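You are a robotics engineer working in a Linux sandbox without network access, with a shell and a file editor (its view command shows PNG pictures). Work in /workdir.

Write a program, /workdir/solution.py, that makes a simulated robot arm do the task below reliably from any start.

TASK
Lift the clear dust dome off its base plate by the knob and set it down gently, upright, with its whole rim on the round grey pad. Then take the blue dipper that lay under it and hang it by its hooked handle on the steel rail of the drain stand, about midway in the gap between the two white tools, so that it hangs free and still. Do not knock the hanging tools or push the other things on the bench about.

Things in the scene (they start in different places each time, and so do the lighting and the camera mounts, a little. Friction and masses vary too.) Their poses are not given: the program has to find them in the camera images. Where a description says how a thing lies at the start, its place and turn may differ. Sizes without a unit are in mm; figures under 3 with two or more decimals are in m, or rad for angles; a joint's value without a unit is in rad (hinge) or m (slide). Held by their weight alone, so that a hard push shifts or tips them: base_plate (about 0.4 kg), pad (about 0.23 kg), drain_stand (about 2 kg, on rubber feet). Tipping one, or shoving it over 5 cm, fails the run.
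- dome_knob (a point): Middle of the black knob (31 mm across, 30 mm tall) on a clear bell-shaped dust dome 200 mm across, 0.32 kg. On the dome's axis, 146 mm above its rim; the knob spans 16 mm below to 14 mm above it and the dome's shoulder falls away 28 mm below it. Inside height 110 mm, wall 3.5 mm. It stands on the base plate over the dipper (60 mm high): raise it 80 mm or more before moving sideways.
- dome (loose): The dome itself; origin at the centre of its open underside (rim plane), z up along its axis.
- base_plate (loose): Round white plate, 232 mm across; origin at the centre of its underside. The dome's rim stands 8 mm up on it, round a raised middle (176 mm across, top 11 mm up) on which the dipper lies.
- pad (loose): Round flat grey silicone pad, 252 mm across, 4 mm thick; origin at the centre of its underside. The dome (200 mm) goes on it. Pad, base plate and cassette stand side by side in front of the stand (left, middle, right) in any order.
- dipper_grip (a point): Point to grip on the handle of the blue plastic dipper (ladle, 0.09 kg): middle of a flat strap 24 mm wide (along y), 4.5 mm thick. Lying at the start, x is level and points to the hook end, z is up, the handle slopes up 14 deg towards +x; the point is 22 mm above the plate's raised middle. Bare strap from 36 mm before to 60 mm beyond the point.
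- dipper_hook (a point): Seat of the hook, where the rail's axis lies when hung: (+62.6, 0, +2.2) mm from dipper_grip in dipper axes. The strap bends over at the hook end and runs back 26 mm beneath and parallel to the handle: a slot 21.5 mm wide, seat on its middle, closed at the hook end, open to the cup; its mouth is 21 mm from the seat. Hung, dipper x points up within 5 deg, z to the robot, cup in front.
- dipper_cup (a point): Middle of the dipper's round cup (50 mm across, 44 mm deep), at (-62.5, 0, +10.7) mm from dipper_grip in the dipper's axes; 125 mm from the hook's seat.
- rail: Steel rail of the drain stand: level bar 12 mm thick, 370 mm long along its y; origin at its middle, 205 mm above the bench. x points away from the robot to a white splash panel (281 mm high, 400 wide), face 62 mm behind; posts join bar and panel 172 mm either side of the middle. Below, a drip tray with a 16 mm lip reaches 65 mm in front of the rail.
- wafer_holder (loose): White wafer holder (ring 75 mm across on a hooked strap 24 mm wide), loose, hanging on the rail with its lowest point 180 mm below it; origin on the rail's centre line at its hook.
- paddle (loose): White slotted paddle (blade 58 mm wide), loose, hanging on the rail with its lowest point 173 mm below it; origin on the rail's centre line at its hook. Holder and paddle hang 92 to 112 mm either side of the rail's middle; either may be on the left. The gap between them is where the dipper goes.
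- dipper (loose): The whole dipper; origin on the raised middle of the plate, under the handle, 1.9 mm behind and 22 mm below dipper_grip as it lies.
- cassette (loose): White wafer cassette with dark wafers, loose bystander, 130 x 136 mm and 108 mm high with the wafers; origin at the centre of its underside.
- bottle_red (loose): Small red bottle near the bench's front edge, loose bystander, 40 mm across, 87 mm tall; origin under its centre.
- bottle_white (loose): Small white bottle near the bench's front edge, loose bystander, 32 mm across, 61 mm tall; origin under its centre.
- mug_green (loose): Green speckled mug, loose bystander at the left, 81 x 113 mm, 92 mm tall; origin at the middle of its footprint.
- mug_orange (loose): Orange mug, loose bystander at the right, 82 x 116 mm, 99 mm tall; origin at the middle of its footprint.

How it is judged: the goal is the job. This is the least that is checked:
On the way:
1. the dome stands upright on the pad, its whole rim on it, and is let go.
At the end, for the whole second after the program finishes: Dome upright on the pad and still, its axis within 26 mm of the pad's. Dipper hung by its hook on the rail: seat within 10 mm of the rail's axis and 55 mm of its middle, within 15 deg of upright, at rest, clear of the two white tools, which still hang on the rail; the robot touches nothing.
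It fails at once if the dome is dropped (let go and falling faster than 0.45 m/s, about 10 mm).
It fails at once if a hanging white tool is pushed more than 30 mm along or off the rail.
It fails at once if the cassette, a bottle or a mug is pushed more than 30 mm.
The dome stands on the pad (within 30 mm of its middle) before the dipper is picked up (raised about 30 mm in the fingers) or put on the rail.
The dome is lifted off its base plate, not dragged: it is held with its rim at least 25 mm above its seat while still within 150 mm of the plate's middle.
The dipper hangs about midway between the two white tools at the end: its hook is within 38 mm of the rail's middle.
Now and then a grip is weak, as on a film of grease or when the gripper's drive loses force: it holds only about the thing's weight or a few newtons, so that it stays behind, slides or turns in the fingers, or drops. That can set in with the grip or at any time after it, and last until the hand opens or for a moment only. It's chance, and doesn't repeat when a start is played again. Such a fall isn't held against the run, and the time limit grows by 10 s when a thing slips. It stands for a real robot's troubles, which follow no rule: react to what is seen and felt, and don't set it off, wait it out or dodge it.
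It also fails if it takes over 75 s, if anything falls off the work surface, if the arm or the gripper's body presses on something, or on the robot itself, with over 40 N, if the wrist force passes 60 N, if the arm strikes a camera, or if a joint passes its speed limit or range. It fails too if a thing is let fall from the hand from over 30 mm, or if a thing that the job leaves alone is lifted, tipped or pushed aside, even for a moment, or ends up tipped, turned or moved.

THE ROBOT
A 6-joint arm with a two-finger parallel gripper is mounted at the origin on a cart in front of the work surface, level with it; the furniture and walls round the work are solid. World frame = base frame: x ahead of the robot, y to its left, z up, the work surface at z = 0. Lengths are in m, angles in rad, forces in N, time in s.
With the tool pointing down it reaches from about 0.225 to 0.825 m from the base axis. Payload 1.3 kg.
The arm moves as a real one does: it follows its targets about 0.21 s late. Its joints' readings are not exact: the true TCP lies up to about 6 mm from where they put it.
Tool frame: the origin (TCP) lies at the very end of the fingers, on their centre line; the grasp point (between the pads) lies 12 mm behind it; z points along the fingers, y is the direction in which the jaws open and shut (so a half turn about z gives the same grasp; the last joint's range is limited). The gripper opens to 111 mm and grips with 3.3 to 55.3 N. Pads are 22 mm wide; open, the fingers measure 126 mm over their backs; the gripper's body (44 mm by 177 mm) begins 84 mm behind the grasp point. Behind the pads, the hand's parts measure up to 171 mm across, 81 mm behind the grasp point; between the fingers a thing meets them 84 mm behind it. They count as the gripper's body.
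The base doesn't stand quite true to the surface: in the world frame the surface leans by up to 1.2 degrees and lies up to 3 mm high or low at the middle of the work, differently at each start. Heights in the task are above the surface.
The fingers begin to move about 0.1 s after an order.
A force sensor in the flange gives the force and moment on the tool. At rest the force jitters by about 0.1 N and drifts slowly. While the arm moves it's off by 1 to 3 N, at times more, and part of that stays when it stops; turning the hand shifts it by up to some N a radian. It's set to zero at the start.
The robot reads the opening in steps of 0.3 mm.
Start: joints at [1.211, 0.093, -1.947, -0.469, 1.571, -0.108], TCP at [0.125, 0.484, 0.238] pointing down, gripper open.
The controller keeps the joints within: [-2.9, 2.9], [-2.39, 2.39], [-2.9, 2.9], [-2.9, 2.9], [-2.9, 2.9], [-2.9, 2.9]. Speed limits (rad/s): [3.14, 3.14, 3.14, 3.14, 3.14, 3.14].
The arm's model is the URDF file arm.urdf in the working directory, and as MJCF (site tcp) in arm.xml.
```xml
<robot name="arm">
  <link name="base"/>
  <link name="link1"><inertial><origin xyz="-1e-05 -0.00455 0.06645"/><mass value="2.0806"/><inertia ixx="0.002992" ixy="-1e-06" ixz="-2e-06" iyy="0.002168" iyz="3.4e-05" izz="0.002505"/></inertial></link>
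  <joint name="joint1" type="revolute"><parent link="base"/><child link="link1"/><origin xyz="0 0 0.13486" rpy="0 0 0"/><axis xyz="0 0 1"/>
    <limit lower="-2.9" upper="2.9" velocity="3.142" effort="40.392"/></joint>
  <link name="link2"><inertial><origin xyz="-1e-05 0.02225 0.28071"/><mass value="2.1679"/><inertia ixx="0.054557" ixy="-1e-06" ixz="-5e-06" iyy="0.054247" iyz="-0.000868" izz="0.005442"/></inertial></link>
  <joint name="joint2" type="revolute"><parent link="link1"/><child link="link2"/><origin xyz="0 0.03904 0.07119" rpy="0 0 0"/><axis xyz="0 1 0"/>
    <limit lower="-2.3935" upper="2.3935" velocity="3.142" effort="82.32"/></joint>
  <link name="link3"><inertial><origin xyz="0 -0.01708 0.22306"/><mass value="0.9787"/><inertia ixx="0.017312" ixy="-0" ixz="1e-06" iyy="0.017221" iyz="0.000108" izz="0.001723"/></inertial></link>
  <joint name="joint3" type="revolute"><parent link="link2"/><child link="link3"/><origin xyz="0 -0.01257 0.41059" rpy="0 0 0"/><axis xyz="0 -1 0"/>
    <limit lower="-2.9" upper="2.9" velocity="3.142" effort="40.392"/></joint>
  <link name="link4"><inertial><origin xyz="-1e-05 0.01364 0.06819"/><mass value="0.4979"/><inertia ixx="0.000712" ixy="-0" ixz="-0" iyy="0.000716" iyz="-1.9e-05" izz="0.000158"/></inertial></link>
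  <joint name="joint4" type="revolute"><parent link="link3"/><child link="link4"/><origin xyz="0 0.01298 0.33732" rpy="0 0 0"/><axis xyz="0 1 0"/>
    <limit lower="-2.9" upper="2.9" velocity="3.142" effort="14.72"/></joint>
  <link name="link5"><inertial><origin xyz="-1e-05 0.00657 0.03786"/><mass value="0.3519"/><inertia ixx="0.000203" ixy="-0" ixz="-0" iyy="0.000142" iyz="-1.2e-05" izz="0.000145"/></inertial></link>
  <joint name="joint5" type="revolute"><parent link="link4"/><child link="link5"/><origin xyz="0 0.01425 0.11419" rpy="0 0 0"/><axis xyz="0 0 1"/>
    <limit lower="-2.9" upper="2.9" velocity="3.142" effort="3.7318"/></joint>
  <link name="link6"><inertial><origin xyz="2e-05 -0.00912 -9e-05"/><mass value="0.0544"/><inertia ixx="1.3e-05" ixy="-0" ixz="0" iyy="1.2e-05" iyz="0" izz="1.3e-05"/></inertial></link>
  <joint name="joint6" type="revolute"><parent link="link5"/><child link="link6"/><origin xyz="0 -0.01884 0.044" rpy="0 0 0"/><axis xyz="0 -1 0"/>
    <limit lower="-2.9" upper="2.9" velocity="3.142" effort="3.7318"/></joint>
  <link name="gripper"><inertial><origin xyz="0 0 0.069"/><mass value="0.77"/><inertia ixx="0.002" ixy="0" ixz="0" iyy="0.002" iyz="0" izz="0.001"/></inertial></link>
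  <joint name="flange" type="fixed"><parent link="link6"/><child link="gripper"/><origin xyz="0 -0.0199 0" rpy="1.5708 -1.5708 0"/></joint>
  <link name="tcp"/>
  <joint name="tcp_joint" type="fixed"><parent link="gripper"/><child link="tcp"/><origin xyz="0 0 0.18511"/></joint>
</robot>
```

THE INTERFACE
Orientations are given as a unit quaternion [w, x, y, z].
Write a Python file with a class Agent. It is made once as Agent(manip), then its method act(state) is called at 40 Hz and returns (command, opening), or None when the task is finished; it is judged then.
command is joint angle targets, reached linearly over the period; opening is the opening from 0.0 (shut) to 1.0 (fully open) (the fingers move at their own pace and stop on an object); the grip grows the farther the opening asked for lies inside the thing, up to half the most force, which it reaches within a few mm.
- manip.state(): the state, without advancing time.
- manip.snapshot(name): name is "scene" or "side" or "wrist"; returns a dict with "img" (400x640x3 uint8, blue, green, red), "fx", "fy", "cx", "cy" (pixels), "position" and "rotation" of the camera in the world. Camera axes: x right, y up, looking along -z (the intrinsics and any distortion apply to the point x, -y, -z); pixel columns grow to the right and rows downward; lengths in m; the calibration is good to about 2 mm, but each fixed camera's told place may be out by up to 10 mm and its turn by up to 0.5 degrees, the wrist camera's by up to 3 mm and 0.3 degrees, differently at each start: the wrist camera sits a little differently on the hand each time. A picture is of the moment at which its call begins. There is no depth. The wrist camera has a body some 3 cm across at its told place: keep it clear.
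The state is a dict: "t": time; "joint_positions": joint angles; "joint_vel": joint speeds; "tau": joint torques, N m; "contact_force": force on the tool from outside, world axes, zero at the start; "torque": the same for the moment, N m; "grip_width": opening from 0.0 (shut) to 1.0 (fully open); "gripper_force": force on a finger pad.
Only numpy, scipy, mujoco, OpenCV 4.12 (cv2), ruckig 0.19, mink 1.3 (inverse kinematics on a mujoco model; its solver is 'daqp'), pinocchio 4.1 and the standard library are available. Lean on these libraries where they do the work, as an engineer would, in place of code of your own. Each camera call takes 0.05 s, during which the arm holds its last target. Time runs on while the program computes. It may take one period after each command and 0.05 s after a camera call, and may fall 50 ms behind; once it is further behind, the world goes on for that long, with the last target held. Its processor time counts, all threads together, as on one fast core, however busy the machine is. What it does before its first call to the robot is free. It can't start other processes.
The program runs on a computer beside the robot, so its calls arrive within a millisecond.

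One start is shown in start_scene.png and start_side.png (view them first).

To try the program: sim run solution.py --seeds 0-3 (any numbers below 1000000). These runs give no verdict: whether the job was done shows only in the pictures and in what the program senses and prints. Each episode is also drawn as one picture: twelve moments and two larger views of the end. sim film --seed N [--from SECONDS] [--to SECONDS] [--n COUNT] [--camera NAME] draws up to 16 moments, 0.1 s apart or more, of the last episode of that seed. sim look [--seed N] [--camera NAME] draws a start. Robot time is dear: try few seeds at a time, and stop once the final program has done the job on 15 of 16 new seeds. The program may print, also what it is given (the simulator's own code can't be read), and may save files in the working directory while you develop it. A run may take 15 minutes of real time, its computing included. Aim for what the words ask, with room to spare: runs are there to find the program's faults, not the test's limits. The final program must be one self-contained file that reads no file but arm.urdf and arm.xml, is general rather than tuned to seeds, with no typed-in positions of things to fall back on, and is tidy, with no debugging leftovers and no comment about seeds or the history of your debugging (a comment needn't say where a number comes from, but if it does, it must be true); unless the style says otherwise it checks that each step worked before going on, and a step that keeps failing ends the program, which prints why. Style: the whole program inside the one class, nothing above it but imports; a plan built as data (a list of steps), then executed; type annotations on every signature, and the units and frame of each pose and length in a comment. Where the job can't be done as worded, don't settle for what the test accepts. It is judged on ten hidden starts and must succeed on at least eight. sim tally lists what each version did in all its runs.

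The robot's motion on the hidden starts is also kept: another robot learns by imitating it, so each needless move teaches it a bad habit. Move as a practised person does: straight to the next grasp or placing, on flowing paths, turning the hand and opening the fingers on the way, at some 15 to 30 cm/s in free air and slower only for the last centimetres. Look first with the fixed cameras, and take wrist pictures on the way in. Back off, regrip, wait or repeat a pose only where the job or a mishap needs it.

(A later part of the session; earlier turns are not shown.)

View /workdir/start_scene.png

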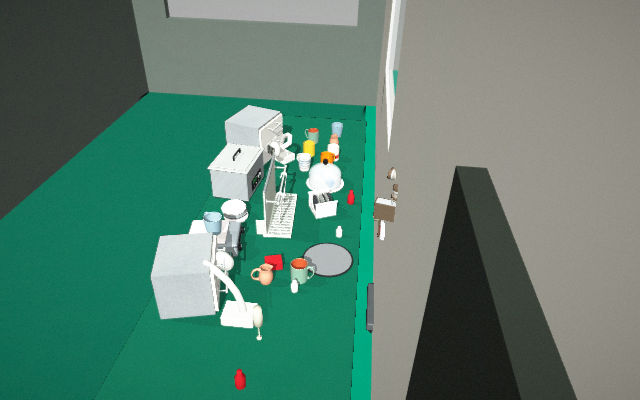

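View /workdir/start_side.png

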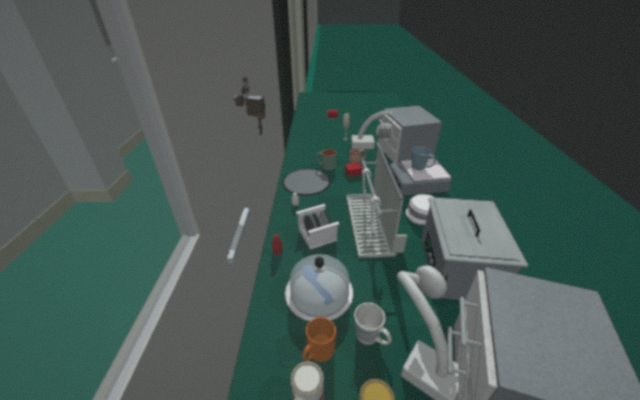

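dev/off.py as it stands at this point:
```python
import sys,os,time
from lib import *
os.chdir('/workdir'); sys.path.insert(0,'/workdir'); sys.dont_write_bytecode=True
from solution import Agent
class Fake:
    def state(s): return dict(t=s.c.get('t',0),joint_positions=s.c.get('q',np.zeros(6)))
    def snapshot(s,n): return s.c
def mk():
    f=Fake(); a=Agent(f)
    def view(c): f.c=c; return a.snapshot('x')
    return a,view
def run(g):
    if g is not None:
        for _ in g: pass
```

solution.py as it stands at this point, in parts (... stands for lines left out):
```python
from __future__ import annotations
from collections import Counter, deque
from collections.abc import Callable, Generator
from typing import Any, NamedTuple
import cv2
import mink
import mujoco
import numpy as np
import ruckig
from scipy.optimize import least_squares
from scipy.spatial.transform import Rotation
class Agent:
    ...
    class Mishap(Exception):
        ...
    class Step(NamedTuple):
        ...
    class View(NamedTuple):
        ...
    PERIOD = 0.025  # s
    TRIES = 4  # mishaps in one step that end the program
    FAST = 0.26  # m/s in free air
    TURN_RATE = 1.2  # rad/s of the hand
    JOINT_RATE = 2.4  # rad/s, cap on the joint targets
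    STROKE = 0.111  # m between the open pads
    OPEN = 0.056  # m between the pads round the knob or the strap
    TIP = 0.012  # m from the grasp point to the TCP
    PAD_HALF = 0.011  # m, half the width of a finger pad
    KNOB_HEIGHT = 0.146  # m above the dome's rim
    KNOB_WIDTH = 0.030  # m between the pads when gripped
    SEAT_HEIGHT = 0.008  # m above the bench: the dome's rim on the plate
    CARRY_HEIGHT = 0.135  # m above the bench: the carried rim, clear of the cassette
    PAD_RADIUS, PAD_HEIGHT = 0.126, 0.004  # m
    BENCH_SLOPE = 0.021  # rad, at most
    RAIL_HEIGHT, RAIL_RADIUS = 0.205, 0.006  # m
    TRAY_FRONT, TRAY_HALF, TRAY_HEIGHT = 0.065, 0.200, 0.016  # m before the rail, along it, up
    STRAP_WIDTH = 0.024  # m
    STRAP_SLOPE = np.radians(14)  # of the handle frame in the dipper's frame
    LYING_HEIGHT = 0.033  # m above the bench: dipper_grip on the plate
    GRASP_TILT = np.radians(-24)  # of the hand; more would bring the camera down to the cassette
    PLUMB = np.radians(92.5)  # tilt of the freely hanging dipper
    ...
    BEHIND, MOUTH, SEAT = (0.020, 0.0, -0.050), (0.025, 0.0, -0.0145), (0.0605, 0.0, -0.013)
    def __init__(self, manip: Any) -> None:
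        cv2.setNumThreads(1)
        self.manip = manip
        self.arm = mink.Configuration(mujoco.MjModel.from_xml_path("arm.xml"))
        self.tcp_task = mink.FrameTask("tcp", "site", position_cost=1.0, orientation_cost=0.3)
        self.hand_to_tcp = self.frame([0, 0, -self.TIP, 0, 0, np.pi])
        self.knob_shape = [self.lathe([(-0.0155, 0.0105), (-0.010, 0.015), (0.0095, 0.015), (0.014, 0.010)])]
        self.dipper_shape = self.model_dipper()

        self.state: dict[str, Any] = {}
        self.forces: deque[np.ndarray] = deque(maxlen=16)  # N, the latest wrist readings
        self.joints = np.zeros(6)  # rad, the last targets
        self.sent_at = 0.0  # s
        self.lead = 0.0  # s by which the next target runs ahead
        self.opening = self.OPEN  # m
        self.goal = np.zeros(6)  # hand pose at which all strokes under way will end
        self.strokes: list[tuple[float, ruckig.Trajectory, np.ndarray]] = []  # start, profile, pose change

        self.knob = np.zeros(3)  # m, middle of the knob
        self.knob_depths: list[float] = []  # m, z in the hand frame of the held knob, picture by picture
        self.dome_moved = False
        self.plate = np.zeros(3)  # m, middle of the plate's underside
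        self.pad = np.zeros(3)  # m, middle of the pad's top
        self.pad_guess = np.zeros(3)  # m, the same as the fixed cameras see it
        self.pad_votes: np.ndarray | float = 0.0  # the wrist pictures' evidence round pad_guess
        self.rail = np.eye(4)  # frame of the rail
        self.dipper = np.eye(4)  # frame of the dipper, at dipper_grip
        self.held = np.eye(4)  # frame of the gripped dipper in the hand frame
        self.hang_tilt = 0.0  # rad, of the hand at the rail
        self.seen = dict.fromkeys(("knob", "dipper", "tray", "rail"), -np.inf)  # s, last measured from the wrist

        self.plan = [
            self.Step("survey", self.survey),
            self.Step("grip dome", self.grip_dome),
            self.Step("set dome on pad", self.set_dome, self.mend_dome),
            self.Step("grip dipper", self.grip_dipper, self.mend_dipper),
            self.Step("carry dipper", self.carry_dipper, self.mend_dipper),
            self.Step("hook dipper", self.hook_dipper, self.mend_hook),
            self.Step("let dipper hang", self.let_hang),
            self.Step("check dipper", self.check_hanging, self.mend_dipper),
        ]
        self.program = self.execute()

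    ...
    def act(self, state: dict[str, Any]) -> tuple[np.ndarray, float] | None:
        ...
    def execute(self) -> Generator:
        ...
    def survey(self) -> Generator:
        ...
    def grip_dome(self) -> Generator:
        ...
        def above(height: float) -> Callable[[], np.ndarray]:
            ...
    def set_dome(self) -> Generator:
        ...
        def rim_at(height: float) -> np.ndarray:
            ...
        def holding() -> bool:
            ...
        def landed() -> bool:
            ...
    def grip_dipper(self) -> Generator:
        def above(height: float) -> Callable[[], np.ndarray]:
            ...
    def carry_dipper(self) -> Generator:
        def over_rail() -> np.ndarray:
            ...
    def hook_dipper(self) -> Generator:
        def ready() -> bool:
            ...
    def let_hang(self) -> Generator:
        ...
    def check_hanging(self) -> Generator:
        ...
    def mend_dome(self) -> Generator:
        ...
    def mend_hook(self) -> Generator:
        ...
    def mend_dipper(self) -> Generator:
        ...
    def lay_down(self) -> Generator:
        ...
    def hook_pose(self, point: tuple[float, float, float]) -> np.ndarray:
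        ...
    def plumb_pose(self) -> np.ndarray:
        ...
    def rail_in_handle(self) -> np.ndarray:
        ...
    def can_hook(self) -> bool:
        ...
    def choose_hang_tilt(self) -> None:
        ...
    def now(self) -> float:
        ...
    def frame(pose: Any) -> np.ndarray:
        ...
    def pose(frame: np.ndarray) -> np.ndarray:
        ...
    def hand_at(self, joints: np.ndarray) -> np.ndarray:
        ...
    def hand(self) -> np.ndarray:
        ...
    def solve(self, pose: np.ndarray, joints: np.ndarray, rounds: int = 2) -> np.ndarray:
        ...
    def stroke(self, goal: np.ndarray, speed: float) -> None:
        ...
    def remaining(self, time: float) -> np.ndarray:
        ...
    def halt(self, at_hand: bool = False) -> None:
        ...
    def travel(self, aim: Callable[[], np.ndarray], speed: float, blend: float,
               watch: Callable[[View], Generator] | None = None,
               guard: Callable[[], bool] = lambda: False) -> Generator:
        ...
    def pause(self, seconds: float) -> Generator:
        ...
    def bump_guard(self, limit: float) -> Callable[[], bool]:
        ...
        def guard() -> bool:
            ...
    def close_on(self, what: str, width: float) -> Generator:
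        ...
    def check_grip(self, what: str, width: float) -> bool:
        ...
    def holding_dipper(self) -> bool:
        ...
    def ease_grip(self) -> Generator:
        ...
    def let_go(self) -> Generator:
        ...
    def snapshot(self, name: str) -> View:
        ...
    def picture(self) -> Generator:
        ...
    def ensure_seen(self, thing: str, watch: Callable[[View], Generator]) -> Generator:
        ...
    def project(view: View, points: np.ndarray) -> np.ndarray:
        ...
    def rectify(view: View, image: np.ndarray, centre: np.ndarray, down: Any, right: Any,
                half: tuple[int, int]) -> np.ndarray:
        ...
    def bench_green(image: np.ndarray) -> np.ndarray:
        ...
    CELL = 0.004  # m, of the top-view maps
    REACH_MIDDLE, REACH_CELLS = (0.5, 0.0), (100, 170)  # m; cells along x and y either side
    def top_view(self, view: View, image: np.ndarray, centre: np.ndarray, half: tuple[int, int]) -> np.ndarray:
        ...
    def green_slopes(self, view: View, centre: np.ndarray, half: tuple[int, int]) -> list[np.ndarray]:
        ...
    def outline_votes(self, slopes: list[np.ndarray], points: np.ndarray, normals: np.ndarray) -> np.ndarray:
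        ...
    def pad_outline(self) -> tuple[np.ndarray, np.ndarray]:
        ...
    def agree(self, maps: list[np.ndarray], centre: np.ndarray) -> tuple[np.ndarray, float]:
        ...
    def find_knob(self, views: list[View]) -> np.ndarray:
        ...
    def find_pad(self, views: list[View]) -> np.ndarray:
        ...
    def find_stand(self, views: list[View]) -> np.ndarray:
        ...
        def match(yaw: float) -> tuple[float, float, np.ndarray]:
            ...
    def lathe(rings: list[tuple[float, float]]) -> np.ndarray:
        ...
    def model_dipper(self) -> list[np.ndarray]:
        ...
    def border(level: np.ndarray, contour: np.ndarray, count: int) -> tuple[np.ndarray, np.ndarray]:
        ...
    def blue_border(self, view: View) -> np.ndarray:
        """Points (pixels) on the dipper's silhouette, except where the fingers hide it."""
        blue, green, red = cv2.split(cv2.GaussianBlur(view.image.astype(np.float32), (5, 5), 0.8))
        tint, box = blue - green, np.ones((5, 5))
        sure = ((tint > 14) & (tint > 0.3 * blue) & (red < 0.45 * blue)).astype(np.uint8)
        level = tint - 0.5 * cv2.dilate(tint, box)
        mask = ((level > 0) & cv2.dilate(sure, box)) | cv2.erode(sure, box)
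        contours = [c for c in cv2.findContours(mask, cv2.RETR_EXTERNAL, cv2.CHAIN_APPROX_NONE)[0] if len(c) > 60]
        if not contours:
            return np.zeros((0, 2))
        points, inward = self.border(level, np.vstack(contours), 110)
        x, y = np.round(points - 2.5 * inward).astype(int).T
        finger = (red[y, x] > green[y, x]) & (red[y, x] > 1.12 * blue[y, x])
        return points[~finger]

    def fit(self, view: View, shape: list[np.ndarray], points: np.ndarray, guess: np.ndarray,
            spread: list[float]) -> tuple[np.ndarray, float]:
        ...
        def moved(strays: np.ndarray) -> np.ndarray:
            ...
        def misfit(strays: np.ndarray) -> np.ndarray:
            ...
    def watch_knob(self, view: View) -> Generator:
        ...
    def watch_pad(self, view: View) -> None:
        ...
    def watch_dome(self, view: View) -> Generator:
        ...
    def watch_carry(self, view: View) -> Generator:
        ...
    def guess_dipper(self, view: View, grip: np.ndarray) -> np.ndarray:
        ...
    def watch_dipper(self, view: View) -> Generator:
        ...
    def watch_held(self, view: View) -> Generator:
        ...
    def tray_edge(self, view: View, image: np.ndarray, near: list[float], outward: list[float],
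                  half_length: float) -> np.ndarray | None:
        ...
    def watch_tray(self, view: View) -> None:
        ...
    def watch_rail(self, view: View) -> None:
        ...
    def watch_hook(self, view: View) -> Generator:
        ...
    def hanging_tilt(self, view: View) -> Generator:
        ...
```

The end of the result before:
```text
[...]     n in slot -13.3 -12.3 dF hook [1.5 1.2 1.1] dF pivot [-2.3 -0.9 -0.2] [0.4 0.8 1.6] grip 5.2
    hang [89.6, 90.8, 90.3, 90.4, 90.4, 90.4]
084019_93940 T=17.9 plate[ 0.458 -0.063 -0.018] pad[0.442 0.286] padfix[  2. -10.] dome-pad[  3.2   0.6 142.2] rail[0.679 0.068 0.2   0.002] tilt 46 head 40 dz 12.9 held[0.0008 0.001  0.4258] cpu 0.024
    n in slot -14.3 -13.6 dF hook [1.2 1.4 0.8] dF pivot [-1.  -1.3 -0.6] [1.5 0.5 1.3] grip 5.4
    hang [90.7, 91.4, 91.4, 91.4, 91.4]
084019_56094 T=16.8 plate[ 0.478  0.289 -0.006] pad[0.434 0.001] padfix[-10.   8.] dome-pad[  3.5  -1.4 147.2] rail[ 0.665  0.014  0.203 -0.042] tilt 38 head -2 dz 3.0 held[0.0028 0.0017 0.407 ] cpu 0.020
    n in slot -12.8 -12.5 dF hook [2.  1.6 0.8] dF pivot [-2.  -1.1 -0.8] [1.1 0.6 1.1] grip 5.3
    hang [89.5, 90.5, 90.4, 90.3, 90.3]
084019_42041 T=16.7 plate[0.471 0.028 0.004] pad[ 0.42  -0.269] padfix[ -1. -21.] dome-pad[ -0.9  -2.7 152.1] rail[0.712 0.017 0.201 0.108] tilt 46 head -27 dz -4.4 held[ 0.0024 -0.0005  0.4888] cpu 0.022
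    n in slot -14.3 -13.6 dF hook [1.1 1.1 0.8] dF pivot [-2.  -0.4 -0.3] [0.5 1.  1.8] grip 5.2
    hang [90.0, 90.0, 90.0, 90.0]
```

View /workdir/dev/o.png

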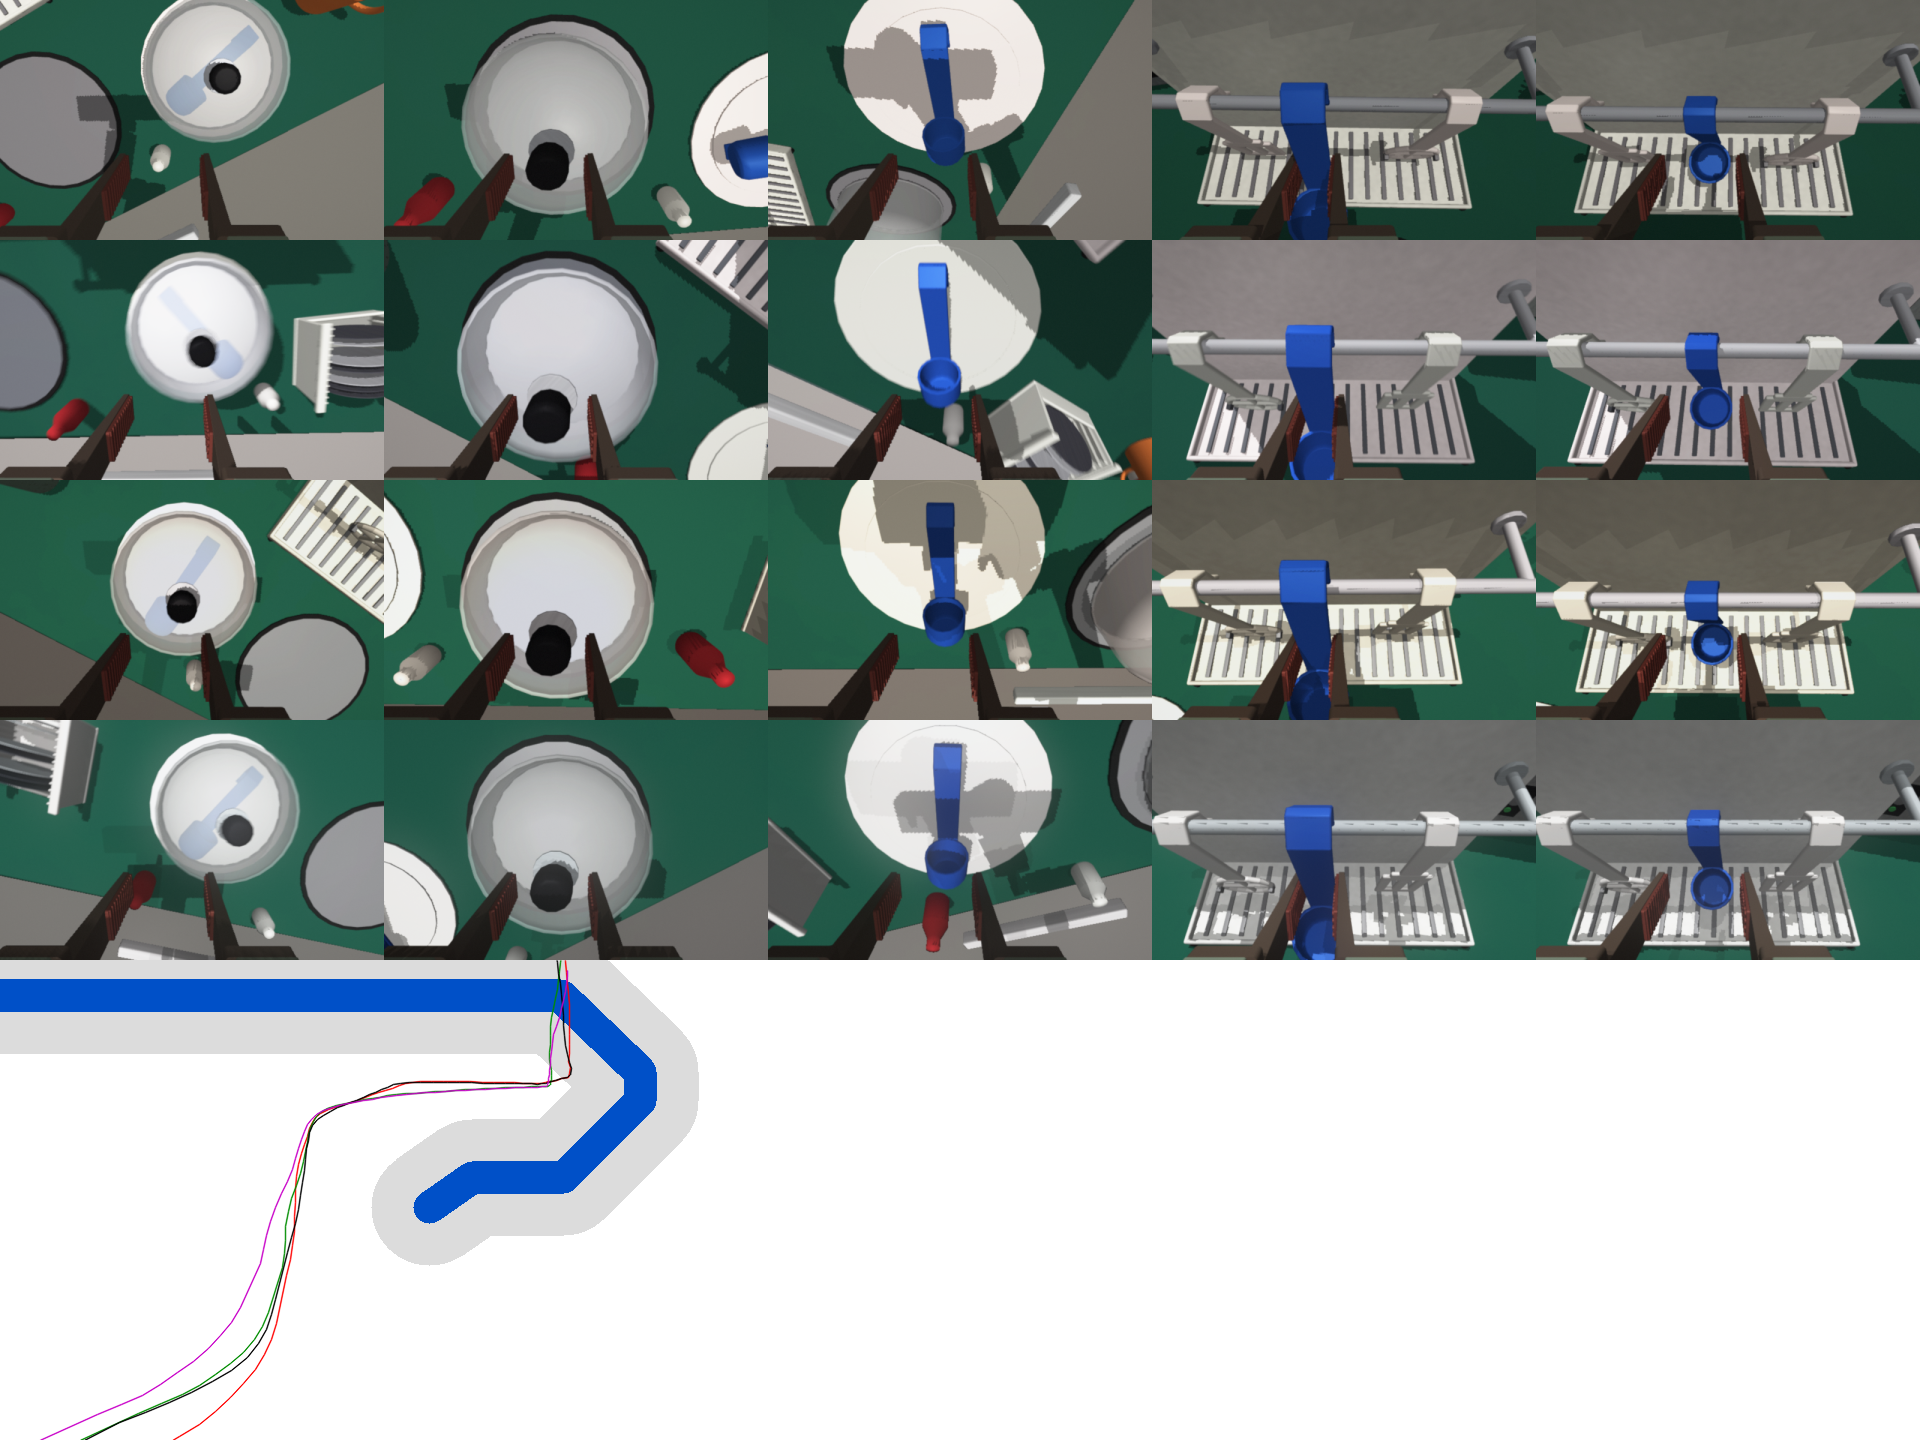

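```bash
cd /workdir/dev; python3 rep.py 42041 | tail -28; python3 rep.py 93940 | head -24
cat > t_held.py <<'E'
from off import *
import glob
ims=[]
for fn in sorted(glob.glob('dev/logs/*.pkl'))[-int(sys.argv[1]):]:
    d=load(fn); a,view=mk(); P=[c for c in d['pics'] if c['tag'] in('carry dipper','hook dipper','hook dipper on rail')]
    if not P: continue
    a.held=P[0]['est']['held']; R=[a.pose(a.held)]; ok=[]; ft=a.fit
    def fit(*x): r=ft(*x); ok.append(round(r[1],2)); return r
    a.fit=fit; S=[]
    for k,c in enumerate(P):
        a.state=dict(grip_width=c['w']); v=view(c); run(a.watch_held(v)); R.append(a.pose(a.held)); S.append((a.held@[.0626,0,.0022,1])[[0,2]]*1000)
        if k in(0,len(P)-1):
            im=cv2.resize(c['img'][120:400,190:350],None,fx=2,fy=2,interpolation=cv2.INTER_CUBIC); F=v.hand@a.held
            for p in a.dipper_shape: cv2.polylines(im,[cv2.convexHull(((a.project(v,p@F[:3,:3].T+F[:3,3])-[190,120]+.25)*2).astype(np.int32))],True,(0,255,255))
            for p in a.blue_border(v): cv2.circle(im,tuple(((p-[190,120]+.25)*2).astype(int)),2,(0,0,255),-1)
            ims.append(im)
    R=np.array(R); S=np.array(S); print(fn[9:-4],'tilt',R[:,4].round(3),'\n   seat',S.mean(0).round(1),np.ptp(S,axis=0).round(1),'share',min(ok),len(ok),len(P))
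while len(ims)%6: ims.append(ims[0]*0)
cv2.imwrite('dev/o.png',np.vstack([np.hstack(ims[i:i+6]) for i in range(0,len(ims),6)]))
E
python3 t_held.py 5
```

View /workdir/dev/o.png

```text
5.04 set dome on pa hand[ 0.457 -0.032  0.276 -0.036 -0.022] ---- knob[ 0.4498 -0.0789  0.1538] pad[ 0.4202 -0.2699] yaw -0.44 [-0.0415]
5.34 set dome on pa hand[ 0.443 -0.112  0.278 -0.214 -0.023] ---- knob[ 0.435  -0.157   0.1538] pad[ 0.42 -0.27] yaw -0.44 [-0.042]
5.67 set dome on pa hand[ 0.429 -0.194  0.282 -0.402 -0.016] ---- knob[ 0.4207 -0.234   0.1538] pad[ 0.4198 -0.2698] yaw -0.44 [-0.0415]
5.97 set dome on pa hand[ 0.419 -0.253  0.272 -0.535 -0.016] ---- knob[ 0.4199 -0.2676  0.1538] pad[ 0.4198 -0.2697] yaw -0.44 [-0.0415]
6.27 set dome on pa hand[ 0.419 -0.27   0.229 -0.568 -0.005] ---- knob[ 0.4187 -0.2703  0.1538] pad[ 0.4199 -0.2695] yaw -0.44 [-0.0415]
7.74 set dome on pa hand[ 0.418 -0.269  0.157 -0.564 -0.009] k--- knob[ 0.4189 -0.2722  0.1561] pad[ 0.4199 -0.2695] yaw -0.44 [-0.0415]
7.94 grip dipper    hand[ 0.419 -0.27   0.18  -0.564 -0.003] ---- dip[ 0.4708  0.0278  0.0368 -0.4363 -0.      0.    ]
8.24 grip dipper    hand[ 0.421 -0.262  0.216 -0.564 -0.015] ---- dip[ 0.4708  0.0278  0.0368 -0.4363 -0.      0.    ]
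8.54 grip dipper    hand[ 0.43  -0.208  0.219 -0.541 -0.094] -d-- dip[ 0.47    0.0324  0.0308 -0.4829 -0.0082 -0.0395]
8.84 grip dipper    hand[ 0.443 -0.133  0.218 -0.511 -0.19 ] -d-- dip[ 0.469   0.0359  0.0246 -0.4427 -0.0668 -0.0192]
9.19 grip dipper    hand[ 0.458 -0.04   0.207 -0.503 -0.315] ---- dip[ 0.469   0.0359  0.0246 -0.4427 -0.0668 -0.0192]
9.52 grip dipper    hand[ 0.467  0.025  0.183 -0.447 -0.4  ] ---- dip[ 0.469   0.0359  0.0246 -0.4427 -0.0668 -0.0192]
9.82 grip dipper    hand[ 0.473  0.034  0.131 -0.441 -0.408] -d-- dip[ 0.4693  0.0276  0.0323 -0.4742  0.0038  0.001 ]
10.92 carry dipper   hand[ 0.47   0.027  0.035 -0.478 -0.418] ---- held[ 0.0005 -0.0031  0.4221] rail [0.6952 0.0441 0.205  0.1047] inhook[0.23   0.1197]
11.22 carry dipper   hand[ 0.464  0.027  0.039 -0.483 -0.435] -d-- held[ 0.0018 -0.0016  0.4853] rail [0.6952 0.0441 0.205  0.1047] inhook[0.2359 0.1044]
11.62 carry dipper   hand[ 0.466  0.026  0.119 -0.482 -0.432] ---- held[ 0.0018 -0.0016  0.4853] rail [0.6952 0.0441 0.205  0.1047] inhook[0.2107 0.0275]
11.92 carry dipper   hand[ 0.472  0.026  0.186 -0.461 -0.387] -d-- held[ 0.0015 -0.0024  0.5063] rail [0.6952 0.0441 0.205  0.1047] inhook[ 0.186  -0.0466]
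12.22 carry dipper   hand[ 0.504  0.029  0.22  -0.349 -0.16 ] -d-- held[ 0.0021 -0.0039  0.5294] rail [0.6952 0.0441 0.205  0.1047] inhook[ 0.1335 -0.1105]
12.54 carry dipper   hand[ 0.548  0.034  0.238 -0.183  0.187] -dt- held[ 0.0023 -0.0011  0.4882] rail [0.7055 0.0159 0.2034 0.1104] inhook[ 0.068  -0.1445]
12.82 carry dipper   hand[ 0.584  0.042  0.249 -0.045  0.483] -dtr held[ 0.003  -0.0019  0.514 ] rail [0.7123 0.0169 0.2029 0.1122] inhook[-0.0024 -0.1334]
13.02 hook dipper    hand[0.61  0.039 0.255 0.05  0.667] -dtr held[ 0.0029 -0.0012  0.5088] rail [0.7124 0.0162 0.2024 0.1096] inhook[-0.0382 -0.1057]
13.32 hook dipper    hand[0.632 0.015 0.245 0.11  0.785] -dtr held[ 0.0024 -0.0003  0.4866] rail [0.711  0.0165 0.2013 0.1082] inhook[-0.0414 -0.0788]
13.54 hook dipper    hand[0.646 0.015 0.219 0.126 0.8  ] -dtr held[ 0.0024 -0.0003  0.4866] rail [0.7113 0.0166 0.2011 0.1077] inhook[-0.0164 -0.0644]
13.84 hook dipper    hand[0.665 0.013 0.187 0.116 0.801] -d-r held[ 0.0024 -0.0005  0.4888] rail [0.7117 0.0166 0.2011 0.1077] inhook[ 0.0143 -0.0447]
16.14 check dipper   hand[0.681 0.017 0.17  0.114 0.803] ---- held[ 0.0024 -0.0005  0.4888] rail [0.7117 0.0166 0.2011 0.1077] inhook[ 0.0302 -0.0271]
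16.29 check dipper   hand[0.671 0.015 0.181 0.113 0.804] ---- held[ 0.0024 -0.0005  0.4888] rail [0.7117 0.0166 0.2011 0.1077] inhook[ 0.0201 -0.0379]
16.47 check dipper   hand[0.666 0.014 0.185 0.112 0.803] ---- held[ 0.0024 -0.0005  0.4888] rail [0.7117 0.0166 0.2011 0.1077] inhook[ 0.0164 -0.043 ]
16.62 check dipper   hand[0.665 0.013 0.186 0.111 0.803] ---- held[ 0.0024 -0.0005  0.4888] rail [0.7117 0.0166 0.2011 0.1077] inhook[ 0.0157 -0.0441]
0.38 grip dome      hand[ 0.127  0.481  0.243  1.315 -0.024] ---- knob[ 0.4663 -0.0583  0.154 ] pad[0.44  0.296] yaw 0.00 []
0.68 grip dome      hand[ 0.131  0.474  0.242  1.294 -0.026] ---- knob[ 0.4663 -0.0583  0.154 ] pad[0.4427 0.2885] yaw 0.00 []
0.98 grip dome      hand[ 0.161  0.426  0.242  1.169 -0.023] ---- knob[ 0.4663 -0.0583  0.154 ] pad[0.4428 0.2868] yaw 0.00 []
1.28 grip dome      hand[ 0.205  0.361  0.242  0.996 -0.019] ---- knob[ 0.4663 -0.0583  0.154 ] pad[0.4431 0.2865] yaw 0.00 []
1.58 grip dome      hand[ 0.247  0.295  0.241  0.816 -0.012] ---- knob[ 0.4663 -0.0583  0.154 ] pad[0.4432 0.2865] yaw 0.00 []
1.88 grip dome      hand[ 0.289  0.228  0.24   0.638 -0.009] ---- knob[ 0.4663 -0.0583  0.154 ] pad[0.4435 0.2863] yaw 0.00 []
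2.18 grip dome      hand[ 0.329  0.161  0.24   0.46  -0.007] ---- knob[ 0.4663 -0.0583  0.154 ] pad[0.444  0.2861] yaw 0.00 []
2.48 grip dome      hand[ 0.366  0.095  0.236  0.283 -0.009] k--- knob[ 0.4617 -0.0667  0.1469] pad[0.4443 0.2859] yaw 0.70 []
2.78 grip dome      hand[ 0.407  0.03   0.235  0.109 -0.006] k--- knob[ 0.4601 -0.0668  0.1397] pad[0.4443 0.2859] yaw 0.70 []
3.03 grip dome      hand[ 0.437 -0.03   0.23  -0.03  -0.006] k--- knob[ 0.4578 -0.0633  0.1364] pad[0.4441 0.2857] yaw 0.79 []
4.26 set dome on pa hand[ 0.461 -0.061  0.138 -0.118  0.01 ] ---- knob[ 0.4607 -0.0607  0.1324] pad[0.444  0.2856] yaw 0.79 [-0.0305]
4.56 set dome on pa hand[ 0.454 -0.06   0.138 -0.121 -0.017] ---- knob[ 0.4513 -0.0617  0.1324] pad[0.4439 0.2855] yaw 0.79 [-0.0305]
4.86 set dome on pa hand[ 0.453 -0.064  0.188 -0.124 -0.026] ---- knob[ 0.4534 -0.0644  0.1324] pad[0.4437 0.2855] yaw 0.79 [-0.0305]
5.16 set dome on pa hand[ 0.453 -0.057  0.242 -0.115 -0.023] ---- knob[ 0.4523 -0.0294  0.1324] pad[0.4434 0.2856] yaw 0.79 [-0.0305]
5.46 set dome on pa hand[ 0.451 -0.002  0.254 -0.004 -0.024] ---- knob[0.4497 0.0434 0.1324] pad[0.4431 0.2858] yaw 0.79 [-0.0305]
5.76 set dome on pa hand[ 0.449  0.076  0.258  0.147 -0.015] ---- knob[0.4467 0.1199 0.1324] pad[0.4428 0.2858] yaw 0.79 [-0.0305]
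6.06 set dome on pa hand[ 0.446  0.152  0.259  0.303 -0.014] ---- knob[0.4444 0.1964 0.1324] pad[0.4428 0.2857] yaw 0.79 [-0.0305]
6.28 set dome on pa hand[ 0.444  0.209  0.259  0.419 -0.015] ---- knob[0.4405 0.251  0.1324] pad[0.4427 0.2857] yaw 0.79 [-0.0305]
6.58 set dome on pa hand[ 0.438  0.272  0.249  0.548 -0.014] ---- knob[0.4448 0.2822 0.1324] pad[0.4425 0.2857] yaw 0.79 [-0.0305]
6.88 set dome on pa hand[ 0.443  0.285  0.206  0.576 -0.003] ---- knob[0.443  0.2861 0.1324] pad[0.4424 0.2857] yaw 0.79 [-0.0305]
8.48 set dome on pa hand[ 0.44   0.284  0.13   0.571 -0.011] k--- knob[0.4455 0.2863 0.1462] pad[0.4424 0.2857] yaw 0.79 [-0.0305]
8.68 grip dipper    hand[ 0.441  0.285  0.153  0.571 -0.007] ---- dip[ 0.4578 -0.0633  0.0154  0.7854 -0.      0.    ]
9.01 grip dipper    hand[ 0.437  0.281  0.191  0.594 -0.018] ---- dip[ 0.4578 -0.0633  0.0154  0.7854 -0.      0.    ]
9.31 grip dipper    hand[ 0.445  0.222  0.197  0.628 -0.081] -d-- dip[ 0.4651 -0.0712  0.0272  0.7049 -0.0143  0.0335]
083549_83589 tilt [0.419 0.426 0.426 0.427 0.426 0.429 0.434 0.432 0.433 0.432 0.433 0.433] 
   seat [57.1 26.8] [0.2 0.7] share 0.99 11 11
084019_14211 tilt [0.41  0.411 0.412 0.412 0.413 0.414 0.414 0.413 0.412 0.411 0.413 0.411 0.411] 
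   seat [57.9 24.9] [0.2 0.7] share 1.0 12 12
084019_42041 tilt [0.422 0.422 0.485 0.485 0.506 0.529 0.488 0.514 0.509 0.487 0.487 0.489] 
   seat [56.2 29.8] [1.7 6.6] share 0.68 11 11
084019_56094 tilt [0.413 0.413 0.413 0.402 0.401 0.408 0.409 0.409 0.407 0.407 0.407 0.407 0.407] 
   seat [59.1 27.7] [2.  4.4] share 1.0 6 12
084019_93940 tilt [0.413 0.42  0.421 0.424 0.423 0.42  0.423 0.425 0.425 0.428 0.426 0.426] 
   seat [56.8 28.4] [0.3 1.4] share 0.98 11 11
```

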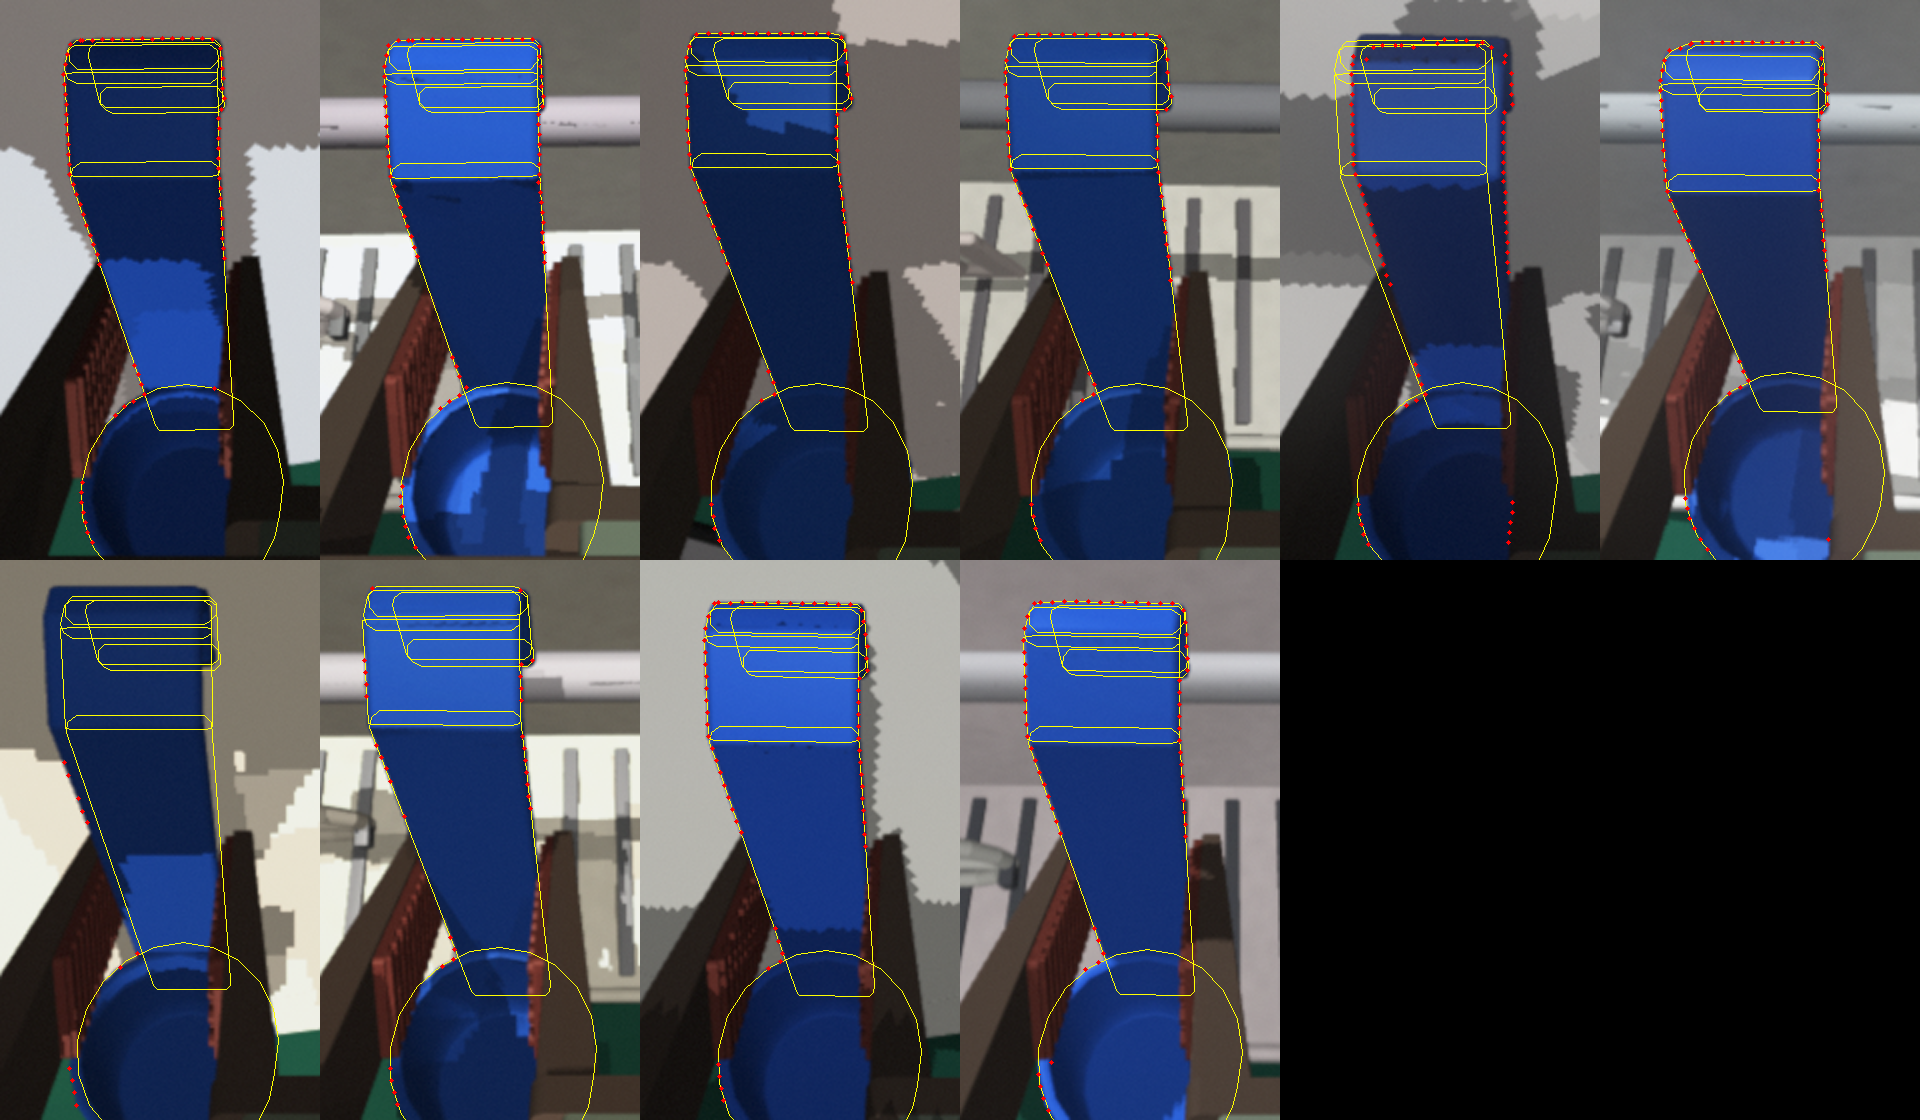

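```bash
cd /workdir; cat > dev/ed.py <<'E'
s=open('/workdir/solution.py').read()
def between(a,b,new):
    global s
    i=s.index(a); j=s.index(b,i) if b else len(s); s=s[:i]+new+s[j:]
def rep(a,b):
    global s
    assert s.count(a)==1,(a,s.count(a)); s=s.replace(a,b)
def save(): open('/workdir/solution.py','w').write(s)
E
cd dev; python3 - <<'E'
from ed import *
rep("(tint > 14) & (tint > 0.3 * blue) & (red < 0.45 * blue)","(tint > 11) & (tint > 0.2 * blue) & (red < 0.7 * blue)")
rep("""        finger = (red[y, x] > green[y, x]) & (red[y, x] > 1.12 * blue[y, x])
""","""        tips = self.project(view, (view.hand @ [self.PAD_HALF + 0.003, 0, -self.TIP, 1])[:3])[1]  # image row
        finger = (y > tips) & (red[y, x] > 0.85 * green[y, x]) & (green[y, x] < 140)
""")
save()
E
python3 t_held.py 5; cat > t_rail.py <<'E'
from off import *
import glob
for fn in sorted(glob.glob('dev/logs/*.pkl'))[-int(sys.argv[1]):]:
    d=load(fn); a,view=mk(); P=[c for c in d['pics'] if c['name']=='wrist' and c['tag'] in('carry dipper','hook dipper','check dipper','hook dipper on rail','let dipper hang')]
    if not P: continue
    a.rail=P[0]['est']['rail']; print(fn[9:-4]); L=d['log']; R=L[-1]['est']['rail']; t=np.array([l['t'] for l in L]); o=[]
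    for c in P:
        v=view(c); a.watch_tray(v)
        if a.seen['tray']>0:
            a.watch_rail(v); i=np.argmin(abs(t-c['t'])); vel=(a.hand_at(c['q']+0.01*L[i]['joint_vel'])-v.hand)@np.linalg.inv(v.hand)@v.camera[:,3]/0.01
            e=(np.linalg.inv(R)@a.rail)[:3,3]*1000
            print(f"  {c['t']:.2f} {c['tag'][:5]} {'T' if a.seen['tray']==c['t'] else '-'}{'R' if a.seen['rail']==c['t'] else '-'}",e.round(1),'v',vel[:3].round(2))
E
python3 t_rail.py 4
```

```text
083549_83589 tilt [0.419 0.424 0.427 0.428 0.418 0.429 0.432 0.432 0.433 0.432 0.433 0.433] 
   seat [57.1 26.7] [0.2 0.7] share 0.99 11 11
084019_14211 tilt [0.41  0.409 0.412 0.412 0.408 0.412 0.413 0.413 0.412 0.411 0.413 0.411 0.413] 
   seat [57.9 24.9] [0.2 0.8] share 1.0 12 12
084019_42041 tilt [0.422 0.412 0.469 0.484 0.474 0.484 0.483 0.486 0.489 0.486 0.486 0.486] 
   seat [56.8 30.1] [1.4 4.2] share 0.96 11 11
084019_56094 tilt [0.413 0.403 0.405 0.405 0.406 0.408 0.409 0.409 0.407 0.408 0.41  0.407 0.408] 
   seat [59.5 28.7] [0.2 0.6] share 1.0 12 12
084019_93940 tilt [0.413 0.41  0.412 0.424 0.423 0.42  0.423 0.425 0.426 0.417 0.425 0.426] 
   seat [56.9 28.4] [0.3 1.4] share 0.98 11 11
084019_14211
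  13.72 carry T- [-13.3 -18.   17. ] v [0.17 0.31 0.12]
  14.04 carry -- [-13.3 -18.   17. ] v [0.11 0.32 0.09]
  14.34 carry -- [-13.3 -18.   17. ] v [0.06 0.24 0.11]
  14.67 carry TR [-2.3  0.6  2.2] v [0.03 0.27 0.05]
  14.99 hook  TR [-1.3  0.3  0.5] v [0.02 0.19 0.01]
  15.29 hook  TR [-1.  0. -0.] v [ 0.06  0.07 -0.13]
  15.52 hook  TR [-0.7  0.  -0.1] v [ 0.05  0.01 -0.15]
  15.82 hook  TR [ 0. -0.  0.] v [ 0.07 -0.   -0.05]
  18.32 check -R [ 0.3 -0.   0. ] v [-0.08  0.01  0.1 ]
  18.47 check -R [ 0.3 -0.   0. ] v [-0.04  0.01  0.05]
  18.62 check -R [-0. -0.  0.] v [-0.01  0.    0.01]
  18.77 check -R [-0. -0.  0.] v [-0.   -0.01  0.  ]
  18.92 check -R [-0. -0.  0.] v [-0. -0.  0.]
  19.09 check -R [-0. -0.  0.] v [-0. -0. -0.]
084019_42041
  12.54 carry T- [-6.2 -0.1  2.3] v [-0.03  0.08  0.14]
  12.82 carry TR [0.7 0.3 1.8] v [-0.04  0.05  0.04]
  13.02 hook  TR [ 0.7 -0.5  1.3] v [-0.01 -0.08  0.  ]
  13.32 hook  TR [-0.7 -0.1  0.2] v [ 0.04 -0.03 -0.09]
  13.54 hook  TR [-0.4  0.   0. ] v [ 0.05 -0.01 -0.14]
  13.84 hook  -R [0. 0. 0.] v [ 0.08 -0.   -0.06]
  16.14 check -R [-0.3  0.   0. ] v [-0.09 -0.02  0.09]
  16.29 check -R [-0.3  0.   0. ] v [-0.05 -0.01  0.04]
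  16.47 check -R [-0.3  0.   0. ] v [-0.01 -0.01  0.01]
  16.62 check -R [-0.3  0.   0. ] v [-0. -0.  0.]
084019_56094
  12.47 carry TR [-1.  -1.8  1.5] v [-0.06 -0.22  0.05]
  12.67 hook  TR [-0.7 -0.5  0.2] v [-0.03 -0.07  0.02]
  12.97 hook  TR [-0.7 -0.1 -0.3] v [ 0.02  0.   -0.09]
  13.19 hook  TR [-0.3 -0.  -0.6] v [ 0.04  0.02 -0.15]
  13.52 hook  TR [-0.  0.  0.] v [ 0.07  0.02 -0.05]
  16.04 check -R [-0.3  0.   0. ] v [-0.08  0.01  0.1 ]
  16.22 check -R [-0.6  0.   0. ] v [-0.04  0.01  0.04]
  16.37 check -R [-0.3  0.   0. ] v [-0.01  0.    0.01]
  16.52 check -R [-0.3  0.   0. ] v [-0.  0.  0.]
  16.67 check -R [-0.3  0.   0. ] v [-0. -0.  0.]
084019_93940
  13.48 carry T- [-2.2  1.5  5.7] v [-0.06  0.05  0.17]
  13.71 carry TR [1.3 1.6 4.8] v [-0.07  0.09  0.08]
  13.91 hook  TR [1.3 0.8 2.6] v [-0.06  0.07  0.03]
  14.23 hook  TR [-1.1 -0.  -0.4] v [ 0.02 -0.01 -0.12]
  14.46 hook  TR [-0.7 -0.  -0.5] v [ 0.04 -0.   -0.14]
  14.76 hook  TR [-0.  0.  0.] v [ 0.07 -0.01 -0.05]
  17.16 check -R [-0.7  0.   0. ] v [-0.09 -0.    0.09]
  17.31 check -R [-0.3  0.   0. ] v [-0.05 -0.    0.04]
  17.46 check -R [-0.3  0.   0. ] v [-0.02 -0.    0.01]
  17.61 check -R [-0.3  0.   0. ] v [-0.   -0.    0.01]
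  17.76 check -R [-0.3  0.   0. ] v [-0. -0.  0.]
```

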